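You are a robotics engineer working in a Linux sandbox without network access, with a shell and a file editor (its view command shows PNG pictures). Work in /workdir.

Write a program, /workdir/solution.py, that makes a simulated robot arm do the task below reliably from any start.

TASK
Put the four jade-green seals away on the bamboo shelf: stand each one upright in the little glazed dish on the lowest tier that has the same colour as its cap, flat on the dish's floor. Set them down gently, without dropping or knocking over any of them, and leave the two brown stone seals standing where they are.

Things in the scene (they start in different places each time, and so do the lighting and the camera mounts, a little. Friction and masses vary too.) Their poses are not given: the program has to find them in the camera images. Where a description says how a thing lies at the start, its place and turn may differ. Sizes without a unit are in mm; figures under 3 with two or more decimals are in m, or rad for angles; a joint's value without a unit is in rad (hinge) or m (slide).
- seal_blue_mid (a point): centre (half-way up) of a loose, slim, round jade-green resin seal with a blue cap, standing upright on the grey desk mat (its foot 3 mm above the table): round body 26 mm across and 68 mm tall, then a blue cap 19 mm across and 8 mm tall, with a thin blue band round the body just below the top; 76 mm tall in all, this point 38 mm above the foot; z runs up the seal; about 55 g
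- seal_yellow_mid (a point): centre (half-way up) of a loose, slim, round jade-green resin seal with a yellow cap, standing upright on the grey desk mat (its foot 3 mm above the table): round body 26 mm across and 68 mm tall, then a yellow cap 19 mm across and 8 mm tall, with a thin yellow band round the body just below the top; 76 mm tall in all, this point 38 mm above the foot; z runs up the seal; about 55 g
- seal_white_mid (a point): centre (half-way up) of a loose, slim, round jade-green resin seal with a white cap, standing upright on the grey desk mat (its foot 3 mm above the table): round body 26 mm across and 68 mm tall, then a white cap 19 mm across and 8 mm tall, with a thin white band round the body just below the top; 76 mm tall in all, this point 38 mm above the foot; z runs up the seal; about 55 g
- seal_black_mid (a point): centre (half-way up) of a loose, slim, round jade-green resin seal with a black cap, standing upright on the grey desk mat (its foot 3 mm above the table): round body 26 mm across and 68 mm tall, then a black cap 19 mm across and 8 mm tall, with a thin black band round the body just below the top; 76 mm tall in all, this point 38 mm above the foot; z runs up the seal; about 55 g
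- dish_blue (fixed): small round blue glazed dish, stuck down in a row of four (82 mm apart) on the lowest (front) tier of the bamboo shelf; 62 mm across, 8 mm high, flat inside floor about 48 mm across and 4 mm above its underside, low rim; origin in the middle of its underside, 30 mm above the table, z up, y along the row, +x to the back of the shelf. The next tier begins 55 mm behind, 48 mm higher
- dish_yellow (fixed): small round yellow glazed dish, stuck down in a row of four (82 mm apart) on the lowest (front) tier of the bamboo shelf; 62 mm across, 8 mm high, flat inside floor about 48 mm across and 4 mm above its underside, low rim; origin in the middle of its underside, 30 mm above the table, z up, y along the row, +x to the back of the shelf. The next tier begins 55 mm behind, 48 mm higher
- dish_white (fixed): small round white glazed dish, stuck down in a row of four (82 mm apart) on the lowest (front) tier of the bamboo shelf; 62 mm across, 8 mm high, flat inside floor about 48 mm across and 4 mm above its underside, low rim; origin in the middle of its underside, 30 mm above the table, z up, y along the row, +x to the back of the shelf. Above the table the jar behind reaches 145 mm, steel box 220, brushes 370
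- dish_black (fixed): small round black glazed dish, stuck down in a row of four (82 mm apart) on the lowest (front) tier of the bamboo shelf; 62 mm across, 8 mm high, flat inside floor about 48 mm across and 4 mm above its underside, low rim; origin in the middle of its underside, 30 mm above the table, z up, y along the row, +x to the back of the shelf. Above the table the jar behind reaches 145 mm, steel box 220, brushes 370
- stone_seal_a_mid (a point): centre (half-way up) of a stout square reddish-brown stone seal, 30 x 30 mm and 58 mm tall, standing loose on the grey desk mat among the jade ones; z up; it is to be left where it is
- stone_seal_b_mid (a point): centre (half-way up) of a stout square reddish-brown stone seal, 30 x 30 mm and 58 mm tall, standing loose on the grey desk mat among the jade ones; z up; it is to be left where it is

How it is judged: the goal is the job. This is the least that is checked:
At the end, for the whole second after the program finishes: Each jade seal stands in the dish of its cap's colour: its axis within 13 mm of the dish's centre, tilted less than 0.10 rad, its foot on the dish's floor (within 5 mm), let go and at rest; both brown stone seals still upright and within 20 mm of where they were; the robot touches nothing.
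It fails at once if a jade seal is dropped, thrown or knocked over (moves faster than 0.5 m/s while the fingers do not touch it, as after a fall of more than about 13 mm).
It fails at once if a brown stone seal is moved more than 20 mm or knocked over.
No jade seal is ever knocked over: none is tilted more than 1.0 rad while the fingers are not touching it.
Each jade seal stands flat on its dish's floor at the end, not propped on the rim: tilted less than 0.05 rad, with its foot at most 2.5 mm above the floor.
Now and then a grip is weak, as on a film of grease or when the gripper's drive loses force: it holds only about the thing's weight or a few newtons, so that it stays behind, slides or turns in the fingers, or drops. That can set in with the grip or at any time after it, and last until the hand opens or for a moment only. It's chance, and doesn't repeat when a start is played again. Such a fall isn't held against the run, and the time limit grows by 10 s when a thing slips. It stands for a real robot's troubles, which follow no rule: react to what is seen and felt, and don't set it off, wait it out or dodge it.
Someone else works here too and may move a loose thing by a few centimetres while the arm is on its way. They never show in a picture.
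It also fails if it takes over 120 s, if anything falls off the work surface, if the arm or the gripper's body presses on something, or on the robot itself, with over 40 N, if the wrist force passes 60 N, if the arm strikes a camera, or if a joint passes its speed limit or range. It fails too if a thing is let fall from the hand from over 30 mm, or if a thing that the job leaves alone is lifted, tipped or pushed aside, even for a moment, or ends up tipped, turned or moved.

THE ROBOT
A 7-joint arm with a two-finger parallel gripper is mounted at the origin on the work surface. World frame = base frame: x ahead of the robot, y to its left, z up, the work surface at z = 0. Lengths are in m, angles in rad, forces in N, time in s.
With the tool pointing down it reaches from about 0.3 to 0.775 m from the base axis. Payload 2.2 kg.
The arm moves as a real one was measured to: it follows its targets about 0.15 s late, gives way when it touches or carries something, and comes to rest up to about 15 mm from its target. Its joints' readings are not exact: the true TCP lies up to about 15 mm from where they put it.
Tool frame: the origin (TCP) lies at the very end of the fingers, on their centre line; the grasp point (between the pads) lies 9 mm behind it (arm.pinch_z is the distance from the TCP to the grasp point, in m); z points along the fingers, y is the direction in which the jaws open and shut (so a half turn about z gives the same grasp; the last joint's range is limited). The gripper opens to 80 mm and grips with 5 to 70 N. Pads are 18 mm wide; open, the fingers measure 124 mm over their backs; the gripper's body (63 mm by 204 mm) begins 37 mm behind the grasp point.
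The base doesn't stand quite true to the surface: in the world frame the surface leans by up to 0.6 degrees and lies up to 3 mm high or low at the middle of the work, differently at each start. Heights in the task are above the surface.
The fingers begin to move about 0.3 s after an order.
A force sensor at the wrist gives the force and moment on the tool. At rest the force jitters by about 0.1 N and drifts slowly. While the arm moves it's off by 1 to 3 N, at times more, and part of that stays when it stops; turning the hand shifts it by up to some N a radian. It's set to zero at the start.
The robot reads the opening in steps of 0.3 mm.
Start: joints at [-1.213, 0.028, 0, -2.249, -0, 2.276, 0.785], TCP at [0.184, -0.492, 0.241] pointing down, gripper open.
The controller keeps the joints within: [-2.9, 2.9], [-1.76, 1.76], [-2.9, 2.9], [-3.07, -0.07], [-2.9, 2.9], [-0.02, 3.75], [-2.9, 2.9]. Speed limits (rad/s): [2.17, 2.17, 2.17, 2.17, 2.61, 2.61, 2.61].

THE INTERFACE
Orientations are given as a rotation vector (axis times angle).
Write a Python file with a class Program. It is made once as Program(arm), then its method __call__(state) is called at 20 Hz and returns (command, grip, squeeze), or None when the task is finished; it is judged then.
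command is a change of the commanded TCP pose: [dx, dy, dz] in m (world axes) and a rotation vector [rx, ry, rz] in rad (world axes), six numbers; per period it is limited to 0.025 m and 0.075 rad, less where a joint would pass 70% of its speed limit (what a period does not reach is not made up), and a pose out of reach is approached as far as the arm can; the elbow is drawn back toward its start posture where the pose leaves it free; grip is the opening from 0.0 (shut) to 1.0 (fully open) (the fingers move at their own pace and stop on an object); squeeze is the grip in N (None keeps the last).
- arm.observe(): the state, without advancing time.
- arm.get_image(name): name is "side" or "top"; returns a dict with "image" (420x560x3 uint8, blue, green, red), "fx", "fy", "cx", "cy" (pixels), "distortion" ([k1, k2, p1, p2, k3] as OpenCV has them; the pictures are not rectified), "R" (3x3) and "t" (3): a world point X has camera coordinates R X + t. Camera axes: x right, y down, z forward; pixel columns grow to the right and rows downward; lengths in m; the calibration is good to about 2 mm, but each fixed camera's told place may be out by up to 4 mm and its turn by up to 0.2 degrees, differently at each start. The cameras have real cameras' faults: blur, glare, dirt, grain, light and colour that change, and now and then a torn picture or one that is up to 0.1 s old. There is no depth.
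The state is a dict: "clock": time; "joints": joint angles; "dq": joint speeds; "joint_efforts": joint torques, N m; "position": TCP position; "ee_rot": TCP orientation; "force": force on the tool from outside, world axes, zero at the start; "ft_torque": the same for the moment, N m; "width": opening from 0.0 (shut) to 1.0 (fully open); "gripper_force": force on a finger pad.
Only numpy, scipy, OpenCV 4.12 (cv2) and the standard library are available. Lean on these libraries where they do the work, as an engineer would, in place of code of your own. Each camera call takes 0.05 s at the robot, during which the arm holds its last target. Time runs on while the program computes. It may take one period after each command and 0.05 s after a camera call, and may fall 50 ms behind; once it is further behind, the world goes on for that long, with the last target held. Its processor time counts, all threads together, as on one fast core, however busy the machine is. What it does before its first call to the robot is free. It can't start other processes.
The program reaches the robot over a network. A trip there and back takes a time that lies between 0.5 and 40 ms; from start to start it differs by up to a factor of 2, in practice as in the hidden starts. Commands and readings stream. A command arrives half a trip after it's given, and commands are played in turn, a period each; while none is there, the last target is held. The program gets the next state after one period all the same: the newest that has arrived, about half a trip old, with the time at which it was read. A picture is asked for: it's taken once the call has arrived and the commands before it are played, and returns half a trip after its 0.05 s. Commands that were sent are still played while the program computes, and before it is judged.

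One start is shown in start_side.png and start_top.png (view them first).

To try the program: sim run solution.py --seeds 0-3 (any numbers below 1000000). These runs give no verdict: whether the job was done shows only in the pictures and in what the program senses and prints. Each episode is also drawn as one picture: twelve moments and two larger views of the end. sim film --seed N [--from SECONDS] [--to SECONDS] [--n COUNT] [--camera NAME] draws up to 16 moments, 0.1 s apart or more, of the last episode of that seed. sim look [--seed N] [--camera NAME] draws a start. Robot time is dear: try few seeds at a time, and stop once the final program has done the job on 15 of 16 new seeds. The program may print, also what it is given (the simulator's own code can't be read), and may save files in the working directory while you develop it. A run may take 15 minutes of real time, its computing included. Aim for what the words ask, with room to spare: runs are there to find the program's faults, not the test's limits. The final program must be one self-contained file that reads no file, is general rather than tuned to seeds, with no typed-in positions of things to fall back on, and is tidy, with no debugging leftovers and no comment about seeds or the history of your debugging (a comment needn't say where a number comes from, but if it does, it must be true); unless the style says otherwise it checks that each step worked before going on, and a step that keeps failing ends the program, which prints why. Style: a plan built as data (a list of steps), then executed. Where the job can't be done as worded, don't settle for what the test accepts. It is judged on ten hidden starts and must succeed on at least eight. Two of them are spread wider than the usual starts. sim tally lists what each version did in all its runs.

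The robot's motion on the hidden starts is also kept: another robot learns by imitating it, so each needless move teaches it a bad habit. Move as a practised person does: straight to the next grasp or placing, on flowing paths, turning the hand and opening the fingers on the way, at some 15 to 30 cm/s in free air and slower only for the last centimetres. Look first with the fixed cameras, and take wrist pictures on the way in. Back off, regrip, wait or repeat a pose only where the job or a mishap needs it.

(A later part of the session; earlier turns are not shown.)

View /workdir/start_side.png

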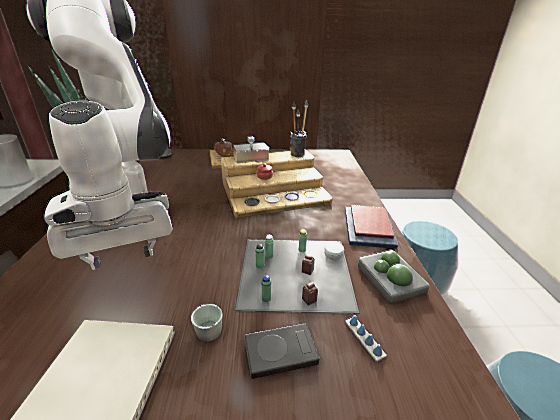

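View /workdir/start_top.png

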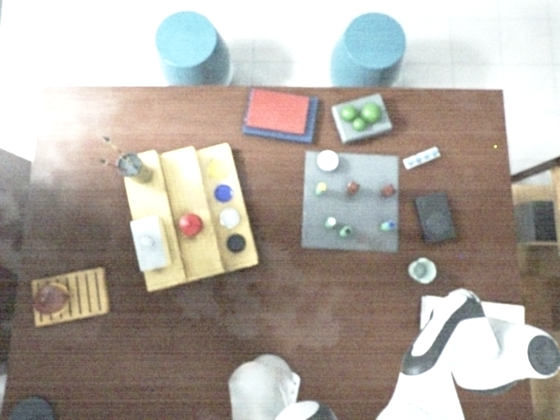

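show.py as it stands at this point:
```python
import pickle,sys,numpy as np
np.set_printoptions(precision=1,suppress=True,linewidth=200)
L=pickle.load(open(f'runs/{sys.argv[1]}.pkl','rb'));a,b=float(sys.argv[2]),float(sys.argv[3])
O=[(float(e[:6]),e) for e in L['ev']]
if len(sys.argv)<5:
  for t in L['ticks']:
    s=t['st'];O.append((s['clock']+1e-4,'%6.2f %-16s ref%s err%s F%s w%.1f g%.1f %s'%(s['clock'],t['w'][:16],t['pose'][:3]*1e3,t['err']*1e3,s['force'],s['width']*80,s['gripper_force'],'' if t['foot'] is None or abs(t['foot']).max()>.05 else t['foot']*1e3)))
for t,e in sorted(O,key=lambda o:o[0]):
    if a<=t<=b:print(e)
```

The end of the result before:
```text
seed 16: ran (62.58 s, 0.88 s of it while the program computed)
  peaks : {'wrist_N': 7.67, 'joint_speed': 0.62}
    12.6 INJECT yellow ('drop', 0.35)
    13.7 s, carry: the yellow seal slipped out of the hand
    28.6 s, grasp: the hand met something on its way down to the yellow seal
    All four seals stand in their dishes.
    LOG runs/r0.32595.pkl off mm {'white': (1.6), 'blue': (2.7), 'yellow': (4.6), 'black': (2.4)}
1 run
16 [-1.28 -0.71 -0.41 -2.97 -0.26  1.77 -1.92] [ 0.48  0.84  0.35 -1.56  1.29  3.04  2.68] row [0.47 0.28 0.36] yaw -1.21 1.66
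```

```bash
cd /workdir && python3 show.py 16 17 52 | awk 'NR%6==0 || /side|top/' | cut -c1-150; python3 show.py 16 28.0 28.9; sim film --seed 16 --from 19 --to 50 --n 16 --camera side
```

```text
 17.27 recover/arrive   ref[ 190.3 -487.6  243.3] err[-1.1  1.1  1.   2.   3.5  1.3] F[-0.5 -1.1 -0.1] w57.9 g0.0 
 17.61 top follow_stones   0.12 -0.12 f0.88 c0.34 11ms
 17.61 top follow_stones   0.38  0.12 f0.93 c0.32 12ms
 17.61 top see_seal yellow  0.88  2.62 f0.89 c0.26 16ms drift -0.04 -0.07
 17.92 reach/reach      ref[ 190.  -488.   242.9] err[-0.1  2.1  1.6 -1.   1.3  0.9] F[ 0.  -0.1 -0. ] w57.9 g0.0 
 17.92 side see_seal yellow  0.12  0.12 f0.87 c0.26 16ms drift -0.01 0.00
 17.92 side see_seal white -0.12  0.12 f0.92 c0.32 16ms drift -0.01 0.00
 17.92 side see_seal blue -0.12 -0.12 f0.86 c0.37 16ms drift -0.01 0.00
 17.92 side see_seal black -0.12  1.12 f0.78 c0.36 16ms drift -0.01 0.00
 18.28 reach/reach      ref[ 193.1 -481.9  242.9] err[ 0.8  4.1  1.6 -0.9  1.3  6.2] F[-0.6 -0.6 -0.3] w57.9 g0.0 
 18.58 reach/reach      ref[ 217.6 -434.6  236.4] err[-2.8 -0.7  0.3 -3.3  1.4  0.8] F[ 1.1 -0.5  1.6] w57.9 g0.0 
 18.88 reach/reach      ref[ 256.1 -360.4  205.7] err[ 2.4 -0.6 -1.6 -0.9  1.9 -0.3] F[-1.  -1.5  1.1] w57.9 g0.0 
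 19.18 reach/reach      ref[ 297.6 -280.3  163.8] err[ 3.1 -1.  -3.6  5.5  1.1 -3.3] F[ 0.6 -1.7 -0.7] w57.9 g0.0 
 19.48 reach/reach      ref[ 331.2 -215.5  126.3] err[ 2.6  1.2 -3.1  0.8  5.7 -1. ] F[ 0.2  0.6 -0.4] w57.9 g0.0 
 19.78 reach/reach      ref[ 345.9 -187.1  109.1] err[ 0.7  2.4  0.3 -0.5  3.5  3. ] F[ 1.1  1.2 -0.9] w57.9 g0.0 
 20.08 grasp/arrive     ref[ 346.  -187.    82.6] err[ 0.9  0.8 -1.  -0.2 -1.2  2.1] F[-0.1  0.3  0.4] w57.9 g0.0 
 20.38 grasp/arrive     ref[ 346. -187.   36.] err[-1.6  1.1 -1.8 -3.6 -3.8  3.2] F[0.1 0.1 0.2] w57.9 g0.0 
 20.68 grasp/until      ref[ 346.  -187.    17.1] err[-2.   1.4  0.7 -0.4  1.6  2.1] F[ 0.4 -0.5 -0.5] w57.9 g0.0 
 20.98 grasp/until      ref[ 346.  -187.    17.1] err[-0.7  0.4  1.7 -0.7  1.   1.2] F[ 0.2 -0.2 -0.2] w57.9 g0.0 
 21.28 grasp/until      ref[ 346.  -187.    17.1] err[-0.3  0.3 -0.3 -1.5 -1.7  1.2] F[-0.   0.1 -0. ] w33.4 g0.0 
 21.58 re_lay/arrive    ref[ 346.  -187.    50.7] err[-2.6  0.6  7.4  2.   8.2  0.8] F[-0.4  0.9 -3.1] w25.1 g25.0 
 21.88 re_lay/arrive    ref[ 346.9 -181.3   97. ] err[-4.   2.3  5.3 -2.9  1.9  1.8] F[0.  0.9 1. ] w25.1 g25.0 
 22.18 re_lay/arrive    ref[ 350.9 -158.2   97.1] err[ 1.1 -1.   0.2 -3.3 -4.2 -0.5] F[-0.1  0.4  0.3] w25.1 g25.0 
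 22.48 re_lay/arrive    ref[ 357.3 -121.6   97.1] err[ 0.4 -0.  -0.1  1.1  5.  -0.4] F[-0.9 -0.8  0. ] w25.1 g25.0 
 22.78 re_lay/arrive    ref[365.1 -76.3  97.1] err[ 0.2 -0.3 -0.7 -1.9  3.1  2.1] F[0.5 0.9 0.4] w25.1 g25.0 
 23.08 re_lay/arrive    ref[373.6 -27.1  97.1] err[ 1.1  0.5 -0.6 -2.4  1.8  0.8] F[ 0.1 -0.3 -1.1] w25.1 g25.0 
 23.38 re_lay/arrive    ref[382.   21.3  97.1] err[-0.9  0.3  1.1 -6.8  0.2 -0.2] F[ 1.3 -0.8 -0.2] w25.1 g25.0 
 23.68 re_lay/arrive    ref[389.4  64.2  90.7] err[-0.9 -0.1  1.7 -9.4 -7.8 -0.2] F[ 1.3 -0.3  0.5] w25.1 g25.0 
 23.98 re_lay/arrive    ref[395.   96.6  67.2] err[ -0.9  -1.    0.2 -12.3  -4.7   0.5] F[-0.5  1.1  0.7] w25.1 g25.0 
 24.28 re_lay/arrive    ref[398.  114.   46.6] err[-1.2 -0.7  0.7 -9.1 -3.6 23.1] F[ 0.4  0.9 -0.5] w25.1 g25.0 
 24.58 re_lay/lower     ref[398.3 115.6  39. ] err[-1.2 -0.5  1.4 -6.9 -1.9  2.1] F[ 0.   0.7 -0.2] w25.1 g25.0 
 24.88 re_lay/lower     ref[398.3 115.6  22.6] err[-0.6 -0.6  0.1 -4.5 -1.9 -3. ] F[-0.4  0.2 -0.5] w25.1 g25.0 
 25.18 re_lay/lower     ref[398.3 115.6  16.3] err[-0.5 -0.1  2.2 -3.7  0.4 -4.4] F[-0.   0.6 -0.4] w25.1 g25.0 
 25.48 re_lay/free_hand ref[398.3 115.6  12.9] err[-1.3 -0.3 -0.1 -0.5  4.6 -8.2] F[-0.7  0.1  3.2] w25.1 g25.0 
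 25.78 re_lay/free_hand ref[398.3 115.6  12.9] err[-0.8  0.4  0.1 -1.  -1.4 10.6] F[-0.3  0.3  0.1] w30.5 g0.0 
 26.08 reach/reach      ref[398.3 115.6  19.2] err[-0.3  0.2  0.4  1.3 -1.8 -5.3] F[0.1 0.4 0. ] w56.9 g0.0 
 26.38 reach/reach      ref[398.2 115.6  77.2] err[ -4.3  -4.4   5.6 -17.3  -0.4   6.6] F[ 0.9  2.3 -1.2] w57.9 g0.0 
 26.68 reach/reach      ref[398.1 115.5 109.5] err[ 0.2  4.1 -1.2 16.8  0.5 -7.7] F[-0.2  0.5  0.7] w57.9 g0.0 
 26.98 reach/reach      ref[398.  115.3 123.9] err[ 2.   0.8  6.8 35.2 -4.4 -5.2] F[-0.3  0.5  0.3] w57.9 g0.0 
 27.28 reach/reach      ref[397.9 115.2 121.4] err[  1.5   0.7   3.9  21.5 -10.3  -3.9] F[-0.3  0.6 -0.4] w57.9 g0.0 
 27.58 reach/reach      ref[397.8 115.1 109.9] err[ 0.8 -0.5  2.1 -2.1 -9.4  0.3] F[-0.2  0.6  0.4] w57.9 g0.0 
 27.88 grasp/arrive     ref[397.8 115.1  89.8] err[-0.8  0.2  1.8 -7.4  3.3  2.1] F[0.5 0.5 1.8] w57.9 g0.0 
 28.18 grasp/arrive     ref[397.8 115.1  43. ] err[ -1.5  -0.9   0.4 -10.2   5.7   0. ] F[-0.2  0.3  0.1] w57.9 g0.0 
 28.48 grasp/arrive     ref[397.8 115.1  16. ] err[-2.  -0.3  2.6 -7.   4.8  2.4] F[-0.7  0.7 -0.2] w57.9 g0.0 
 28.78 recover/arrive   ref[397.8 115.1  37.8] err[-1.7 -0.2  2.8 -0.1  4.3  1.6] F[-0.   0.3 -0.7] w57.9 g0.0 
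 29.08 recover/arrive   ref[396.4 111.1 111.7] err[-5.3 -2.   2.7 -7.6  7.7  2. ] F[-1.2  1.2 -0.4] w57.9 g0.0 
 29.38 recover/arrive   ref[388.7  88.8 196.4] err[ -4.2  -0.1   0.5 -13.6   6.8  -1.1] F[-1.   0.4  0.8] w57.9 g0.0 
 29.68 recover/arrive   ref[375.3  49.8 252.3] err[ -0.   -0.    0.2 -13.1   1.8  -4.8] F[-0.2  0.8  0.5] w57.9 g0.0 
 29.98 recover/arrive   ref[357.3  -2.3 257.9] err[ 3.7 -0.7  1.7 -1.7 -5.3 -5.3] F[1.6 1.  0.8] w57.9 g0.0 
 30.28 recover/arrive   ref[336.1 -64.  257.9] err[ 2.2  0.  -0.4  2.7  5.7  1.7] F[ 0.6 -0.8 -0.5] w57.9 g0.0 
 30.58 recover/arrive   ref[ 312.6 -131.9  257.9] err[ 2.7 -1.1 -0.9  4.   9.6  2.3] F[ 0.2 -0.4  1. ] w57.9 g0.0 
 30.88 recover/arrive   ref[ 288.3 -202.4  257.9] err[ 1.3 -1.7 -0.1  8.5  0.1  2. ] F[-0.7  0.1  1. ] w57.9 g0.0 
 31.18 recover/arrive   ref[ 264.2 -272.3  257.9] err[-0.6 -0.6  0.8  1.6 -8.9 -0.4] F[0.7 0.1 1.6] w57.9 g0.0 
 31.48 recover/arrive   ref[ 241.6 -337.9  257.9] err[-1.6 -0.2  1.  -1.1 -7.3 -2.3] F[-0.1 -0.3 -1.3] w57.9 g0.0 
 31.78 recover/arrive   ref[ 221.6 -395.8  257.9] err[ -3.1  -1.9   1.8 -12.7  -7.9  -6.7] F[-0.4 -0.6 -0.8] w57.9 g0.0 
 32.08 recover/arrive   ref[ 205.5 -442.5  257.7] err[ -1.    0.1   1.9 -14.9  -4.   -3.7] F[-0.4  0.3  0.7] w57.9 g0.0 
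 32.38 recover/arrive   ref[ 194.5 -474.5  250.6] err[ -0.2   0.5   2.2 -14.3  -6.   -0.9] F[ 0.  -0.4 -0. ] w57.9 g0.0 
 32.68 recover/arrive   ref[ 189.7 -488.5  243.1] err[ 0.1  2.3  2.1 -4.  -3.8  3.6] F[ 0.3 -0.2 -0. ] w57.9 g0.0 
 33.02 top follow_stones  -0.12 -0.12 f0.88 c0.33 12ms
 33.02 top follow_stones  -0.12  0.12 f0.93 c0.34 8ms
 33.02 top see_seal yellow -1.38  1.12 f0.93 c0.32 16ms drift 0.00 0.01
 33.33 side see_seal yellow -0.12 -0.12 f0.84 c0.35 16ms drift -0.00 0.00
 33.33 side see_seal white -0.12  0.12 f0.92 c0.33 12ms drift -0.00 0.00
 33.33 side see_seal blue -0.12 -0.38 f0.88 c0.37 16ms drift -0.00 0.00
 33.33 side see_seal black  0.12  0.62 f0.77 c0.36 16ms drift -0.00 0.00
 33.75 reach/reach      ref[ 190.5 -486.1  242.9] err[ 0.7  2.7  1.  -3.1 -2.9  9.7] F[-0.1 -0.5  0.2] w57.9 g0.0 
 34.05 reach/reach      ref[ 197.3 -466.2  242.9] err[ 0.3  0.8  0.9 -5.6 -2.1  1.9] F[-0.3 -0.6 -0.4] w57.9 g0.0 
 34.35 reach/reach      ref[ 210.  -429.6  242.9] err[ 0.2  0.5  0.1 -5.  -2.6  2.6] F[-0.3 -0.4  1.6] w57.9 g0.0 
 34.65 reach/reach      ref[ 227.2 -379.7  242.9] err[ 0.2  0.4 -0.3 -2.6 -5.7  3.1] F[ 0.   0.3 -0.1] w57.9 g0.0 
 34.95 reach/reach      ref[ 247.9 -319.9  242.9] err[  0.3   0.1  -0.9   4.1 -10.7   2.9] F[-0.6 -0.1  0.8] w57.9 g0.0 
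 35.25 reach/reach      ref[ 270.9 -253.4  242.9] err[  2.    0.6  -1.7  11.8 -10.3   3.9] F[-0.6  0.4  0.1] w57.9 g0.0 
 35.55 reach/reach      ref[ 294.9 -183.7  242.9] err[ 2.5  0.3 -2.2 18.4 -4.2  5.8] F[-0.2 -1.3  1.6] w57.9 g0.0 
 35.85 reach/reach      ref[ 319.  -114.2  242.9] err[ 3.8 -1.2 -2.8 11.7  2.   4.5] F[0.8 0.  0.8] w57.9 g0.0 
 36.15 reach/reach      ref[341.8 -48.1 241.7] err[ 3.5 -0.4 -0.7  3.9  6.6  1.9] F[-0.6  0.4 -0. ] w57.9 g0.0 
 36.45 reach/reach      ref[362.2  11.1 219. ] err[ 1.4  0.9 -1.3 -2.9  4.5 -1.9] F[-0.5  0.9  0.5] w57.9 g0.0 
 36.75 reach/reach      ref[379.2  60.  179.4] err[ 0.7  1.5 -2.8 -0.9  5.7 -0.9] F[-0.3  0.5  0.7] w57.9 g0.0 
 37.05 reach/reach      ref[391.4  95.4 138.5] err[-1.2  3.  -1.3  6.   7.7  1.6] F[-0.   1.1  0.6] w57.9 g0.0 
 37.35 reach/reach      ref[397.7 113.8 112. ] err[-0.9 -0.6  1.4  1.6 -0.1 -4.9] F[-0.2  1.1 -0.3] w57.9 g0.0 
 37.65 grasp/arrive     ref[398.4 115.7  96.1] err[-0.8 -1.8  0.7 -3.2  1.  -3.9] F[0.2 1.  1.6] w57.9 g0.0 
 37.95 grasp/arrive     ref[398.4 115.7  50.7] err[-1.4 -0.  -0.3  4.2  7.  -3.6] F[-0.1  0.5  0.1] w57.9 g0.0 
 38.25 grasp/arrive     ref[398.4 115.7  16.8] err[-2.1  0.   1.   2.9  5.3 -1.8] F[-0.5 -0.  -1.3] w57.9 g0.0 
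 38.55 grasp/until      ref[398.4 115.7  15.7] err[-1.9 -0.2  1.9 -4.5  3.5  2.8] F[0.3 0.3 1. ] w57.9 g0.5 
 38.85 grasp/until      ref[398.4 115.7  15.7] err[ 0.6 -1.   0.9  1.5 -1.5 -2.3] F[-0.4  0.9  0.2] w48.0 g0.0 
 39.15 carry/carry      ref[398.4 115.7  21.9] err[-0.3  0.1  0.5 -3.2 -0.2  6.3] F[-0.1  0.5 -0.1] w25.4 g24.3 
 39.45 carry/carry      ref[398.4 115.7  84.1] err[-5.5 -2.3  5.9 -2.7  3.4  0.8] F[ 1.   1.1 -0.4] w25.4 g24.3 
 39.75 carry/carry      ref[400.8 118.5 129.7] err[-1.2 -3.4  2.9 -7.6  5.6 -2.7] F[0.1 0.6 0.6] w25.4 g24.3 
 40.05 carry/carry      ref[407.9 126.5 129.7] err[ 1.8  2.4  2.4 -1.  -4.7 -5.1] F[-0.  -0.3 -1.1] w25.4 g24.3 
 40.35 carry/carry      ref[418.9 138.9 129.7] err[ 1.7 -0.1  0.1 -2.5 -1.6 -4. ] F[ 0.3  0.6 -0. ] w25.4 g24.3 
 40.65 carry/carry      ref[429.2 150.6 129.7] err[-0.3 -0.5  3.   4.4 -7.5  2. ] F[ 1.1  0.6 -0.6] w25.4 g24.3 
 40.95 carry/carry      ref[436.9 159.3 129.7] err[-0.7  0.4  2.7  0.1  0.1  4.8] F[ 0.3  0.2 -0.6] w25.4 g24.3 
 41.25 carry/carry      ref[444.3 167.7 129.7] err[  0.7  -2.    0.2 -16.1  -2.5  -1.4] F[-0.5  0.6 -0.4] w25.4 g24.3 
 41.55 carry/carry      ref[453.1 177.7 129.7] err[ -0.1  -1.8   2.6 -16.4  -8.   -5.4] F[-0.3  0.4 -0.3] w25.4 g24.3 
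 41.85 carry/carry      ref[465.2 191.4 129.7] err[  0.4  -1.3   2.1 -15.2  -4.3  -8.9] F[-0.9  0.1 -0.8] w25.4 g24.3 
 42.15 carry/carry      ref[482.8 211.3 129.7] err[  0.1   0.2   1.5 -11.    6.3 -14.2] F[ 0.   0.7 -0.2] w25.4 g24.3 
 42.45 carry/carry      ref[502.  233.1 129.7] err[-2.6  0.5  2.6  3.4 13.6 -2.3] F[ 0.2 -0.5 -0.9] w25.4 g24.3 
 42.75 carry/carry      ref[520.7 254.3 129.7] err[-2.8  0.9  3.6 11.4 10.4  2. ] F[-0.1  0.3 -0.4] w25.4 g24.3 
 43.05 carry/carry      ref[538.3 274.2 129.7] err[-1.7  0.7  3.6 15.9  2.4  1.2] F[ 0.6  0.1 -0. ] w25.4 g24.3 
 43.35 carry/carry      ref[553.9 291.9 129.7] err[-0.6  1.3  2.8 13.9 -7.9 -0.9] F[-0.1  0.1 -0.6] w25.4 g24.3 [-22.  -49.9  42.6]
 43.65 carry/carry      ref[566.8 306.6 129.7] err[-1.5  0.8  1.6  6.  -5.  -2.8] F[-0.  -0.2  0. ] w25.4 g24.3 [-13.2 -30.8  42.3]
 43.95 carry/carry      ref[576.3 317.4 126.3] err[ 0.4  1.1  0.3  3.5 -4.7  1.6] F[-0.1  0.4 -0.9] w25.4 g24.3 [ -7.9 -15.4  41.9]
 44.25 carry/carry      ref[581.7 323.4 117.1] err[ 0.9  0.9  0.6 -0.3 -5.1  2.3] F[-0.4 -0.4 -0.5] w25.4 g24.3 [-3.1 -4.4 33. ]
 44.55 set_down/lower   ref[582.5 324.4 109.6] err[-1.2 -0.1  0.3 -5.2 -1.2  6.9] F[-0.4  0.3 -0.5] w25.4 g24.3 [ 1.2  0.4 27.2]
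 44.85 set_down/lower   ref[582.5 324.4  93.1] err[ 0.3 -0.6  1.5  9.6  1.7  1.6] F[ 0.   0.3 -1.1] w25.4 g24.3 [-0.2  0.1  9.2]
 45.15 set_down/lower   ref[582.5 324.4  86.9] err[ -0.1   1.5  -0.  -10.4  -7.6   2.3] F[-0.2  0.3 -0.8] w25.4 g24.3 [-0.2 -0.9  2.7]
 45.36 top follow_stones   0.12  0.12 f0.90 c0.30 12ms
 45.36 top follow_stones  -0.38 -0.88 f0.91 c0.21 8ms
 45.42 side see_seal white -0.38  0.12 f0.88 c0.33 16ms drift -0.04 -0.05
 45.42 side see_seal blue -0.12 -0.38 f0.86 c0.38 16ms drift -0.04 -0.05
 45.67 let_go/until     ref[582.5 324.4  85.5] err[-0.7 -0.3 -1.6 -6.1  2.4 -0.3] F[-0.3  0.4 -0.4] w33.1 g0.0 
 45.98 reach/reach      ref[582.4 323.5 114.4] err[ -1.2  -0.8   2.  -10.4  -1.3  -1.2] F[ 0.1 -0.2 -1.9] w57.2 g0.0 
 46.27 reach/reach      ref[578.2 290.7 127.6] err[-0.1  1.5 -0.  -0.8 -7.4 -1.1] F[-0.3  0.6  0.4] w57.9 g0.0 
 46.58 reach/reach      ref[569.4 222.5 127.6] err[  0.3  -0.8  -0.8 -12.3  -5.3   3.3] F[0.  1.8 0.7] w57.9 g0.0 
 46.88 reach/reach      ref[558.  134.3 127.6] err[  0.7  -1.3  -1.  -14.1  -9.6   5.4] F[-0.8  0.1  0.6] w57.9 g0.0 
 47.17 reach/reach      ref[546.   41.3 127.6] err[-0.7 -1.3  0.2 -8.4 -1.1 12.5] F[0.4 0.7 0.6] w57.9 g0.0 
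 47.48 reach/reach      ref[535.3 -41.  125.8] err[ 0.3 -0.1 -1.5 -7.4 -2.5  8. ] F[ 0.2 -1.4 -0.1] w57.9 g0.0 
 47.77 reach/reach      ref[528.  -97.4 116.9] err[ 1.4 -0.1 -1.9 -3.9 -3.2  1.5] F[-0.4 -0.8  0.1] w57.9 g0.0 
 48.08 side see_pads  -0.12 -0.62 f0.81 c1.57 16ms drift 0.07 0.32
 48.08 side see_seal white -0.12  0.12 f0.91 c0.33 16ms drift 0.07 0.32
 48.08 side see_seal blue  0.12 -0.38 f0.86 c0.37 20ms drift 0.07 0.32
 48.28 grasp/arrive     ref[ 525.9 -113.6   92.3] err[ 0.5 -0.3 -3.1  2.9  1.8 -7.3] F[0.3 0.2 1. ] w57.9 g0.0 
 48.58 grasp/arrive     ref[ 526.  -113.6   58.8] err[-0.1  0.4 -1.6  1.5 -0.  -0.6] F[-0.1  1.  -0.3] w57.9 g0.0 
 48.88 grasp/until      ref[ 526.  -113.6   57.4] err[-1.2  0.8 -0.3  2.9  4.2 -0.6] F[-0.2 -0.   0.1] w57.9 g0.0 
 49.20 top see_wrist  -0.12 -0.38 f0.89 c0.70 8ms drift -0.01 -0.01
 49.20 grasp/until      ref[ 526.  -113.6   57.4] err[ 0.2  0.3  0.3  0.9 -3.  -1. ] F[0.1 0.1 0.2] w46.4 g0.0 
 49.50 carry/carry      ref[ 526.  -113.6   64. ] err[ 0.2  0.4  0.3  0.9 -2.8 -0.8] F[-0.1  0.  -0.5] w25.1 g25.0 
 49.80 carry/carry      ref[ 525.7 -108.5  123.1] err[-3.3  0.7  2.3 -0.4  2.9 -1.1] F[ 0.5 -0.1 -1.3] w25.1 g25.0 
 50.10 carry/carry      ref[523.5 -63.4 144.3] err[  3.1  -1.3  -0.7  -2.7 -11.6  -3.4] F[-0.9  0.1  0.7] w25.1 g25.0 
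 50.40 carry/carry      ref[519.7  14.  144.3] err[ 1.6  1.  -0.9  4.8 -1.5 -3.9] F[ 0.1 -0.8 -0.9] w25.1 g25.0 
 50.70 carry/carry      ref[515.2 106.1 144.3] err[ 3.4  1.5 -1.5 -0.4  1.2 -5.1] F[ 0.7 -0.  -0.5] w25.1 g25.0 
 51.00 carry/carry      ref[510.8 195.2 141.5] err[ 1.9  2.6 -1.  -4.6 -9.6 -5. ] F[ 0.5  0.2 -0.5] w25.1 g25.0 
 51.30 carry/carry      ref[507.5 264.  126. ] err[ 0.4  2.3  0.2 -0.9 -2.9 -2. ] F[-0.3  0.8  0.3] w25.1 g25.0 
 51.60 carry/carry      ref[506.  294.8 114.4] err[ 0.6  0.1  0.5 -2.8 -3.7 -0.1] F[ 0.4  0.9 -0.7] w25.1 g25.0 [-0.5 -6.2 30.2]
 51.71 side see_held   0.12 -0.62 f0.84 c0.46 16ms drift 0.06 0.06
 51.91 set_down/lower   ref[505.9 295.1 101.5] err[-0.6  1.4 -1.   1.8 -3.   2.9] F[ 0.3 -0.2  0.8] w25.1 g25.0 [ 0.6 -1.4 25.9]
 28.03 grasp/arrive     ref[397.8 115.1  66.9] err[ 0.3 -1.1  0.9 -8.   6.1 -0.1] F[-1.2  1.4  1.1] w57.9 g0.0 
 28.08 grasp/arrive     ref[397.8 115.1  58.8] err[-0.3 -1.3  0.6 -8.7  6.2 -0.4] F[ 0.3  1.  -0.2] w57.9 g0.0 
 28.13 grasp/arrive     ref[397.8 115.1  50.7] err[-1.  -1.2  0.4 -9.5  6.1 -0.3] F[ 0.5  0.3 -0.4] w57.9 g0.0 
 28.18 grasp/arrive     ref[397.8 115.1  43. ] err[ -1.5  -0.9   0.4 -10.2   5.7   0. ] F[-0.2  0.3  0.1] w57.9 g0.0 
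 28.23 grasp/arrive     ref[397.8 115.1  35.8] err[ -1.9  -0.5   0.5 -10.7   5.4   0.5] F[-0.3  0.2 -0.1] w57.9 g0.0 
 28.28 grasp/arrive     ref[397.8 115.1  29.4] err[ -2.1  -0.2   0.8 -10.9   5.    1. ] F[-0.   1.7  0.5] w57.9 g0.0 
 28.33 grasp/arrive     ref[397.8 115.1  24. ] err[ -2.2   0.    1.1 -10.7   4.8   1.5] F[0.5 1.1 1.3] w57.9 g0.0 
 28.38 grasp/arrive     ref[397.8 115.1  19.8] err[-2.2  0.1  1.5 -9.9  4.7  1.8] F[ 0.   1.4 -0.1] w57.9 g0.0 
 28.43 grasp/arrive     ref[397.8 115.1  17.1] err[-2.1 -0.1  2.  -8.6  4.7  2.1] F[-1.1  0.9 -0.1] w57.9 g0.0 
 28.48 grasp/arrive     ref[397.8 115.1  16. ] err[-2.  -0.3  2.6 -7.   4.8  2.4] F[-0.7  0.7 -0.2] w57.9 g0.0 
 28.53 grasp/arrive     ref[397.8 115.1  16. ] err[-2.  -0.5  3.1 -5.1  5.   2.6] F[-0.1  0.7 -0.2] w57.9 g0.0 
 28.58 recover/arrive   ref[397.8 115.1  13.9] err[-2.1 -0.7  3.5 -3.6  4.7  2.9] F[-1.1 -0.7  7.4] w57.9 g4.5 
 28.63 recover/arrive   ref[397.8 115.1  17.1] err[-2.2 -0.6  2.9 -3.4  5.4  2.8] F[-1.4  0.1  3.1] w57.9 g1.4 
 28.68 recover/arrive   ref[397.8 115.1  22.3] err[-2.  -0.5  0.6 -3.   6.1  2.5] F[-0.4  1.   0.7] w57.9 g0.5 
 28.73 recover/arrive   ref[397.8 115.1  29.3] err[-1.8 -0.2  1.5 -1.2  5.7  1.9] F[ 0.1  0.2 -0.6] w57.9 g0.0 
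 28.78 recover/arrive   ref[397.8 115.1  37.8] err[-1.7 -0.2  2.8 -0.1  4.3  1.6] F[-0.   0.3 -0.7] w57.9 g0.0 
 28.83 recover/arrive   ref[397.8 115.1  47.7] err[-1.9 -0.7  3.6 -0.8  3.3  1.5] F[-0.1  0.8 -1.3] w57.9 g0.0 
 28.88 recover/arrive   ref[397.8 115.1  58.8] err[-2.5 -1.4  3.9 -2.1  3.4  1.5] F[-0.2  0.6 -1.1] w57.9 g0.0 
picture: /workdir/pics/part_1_16.png
```

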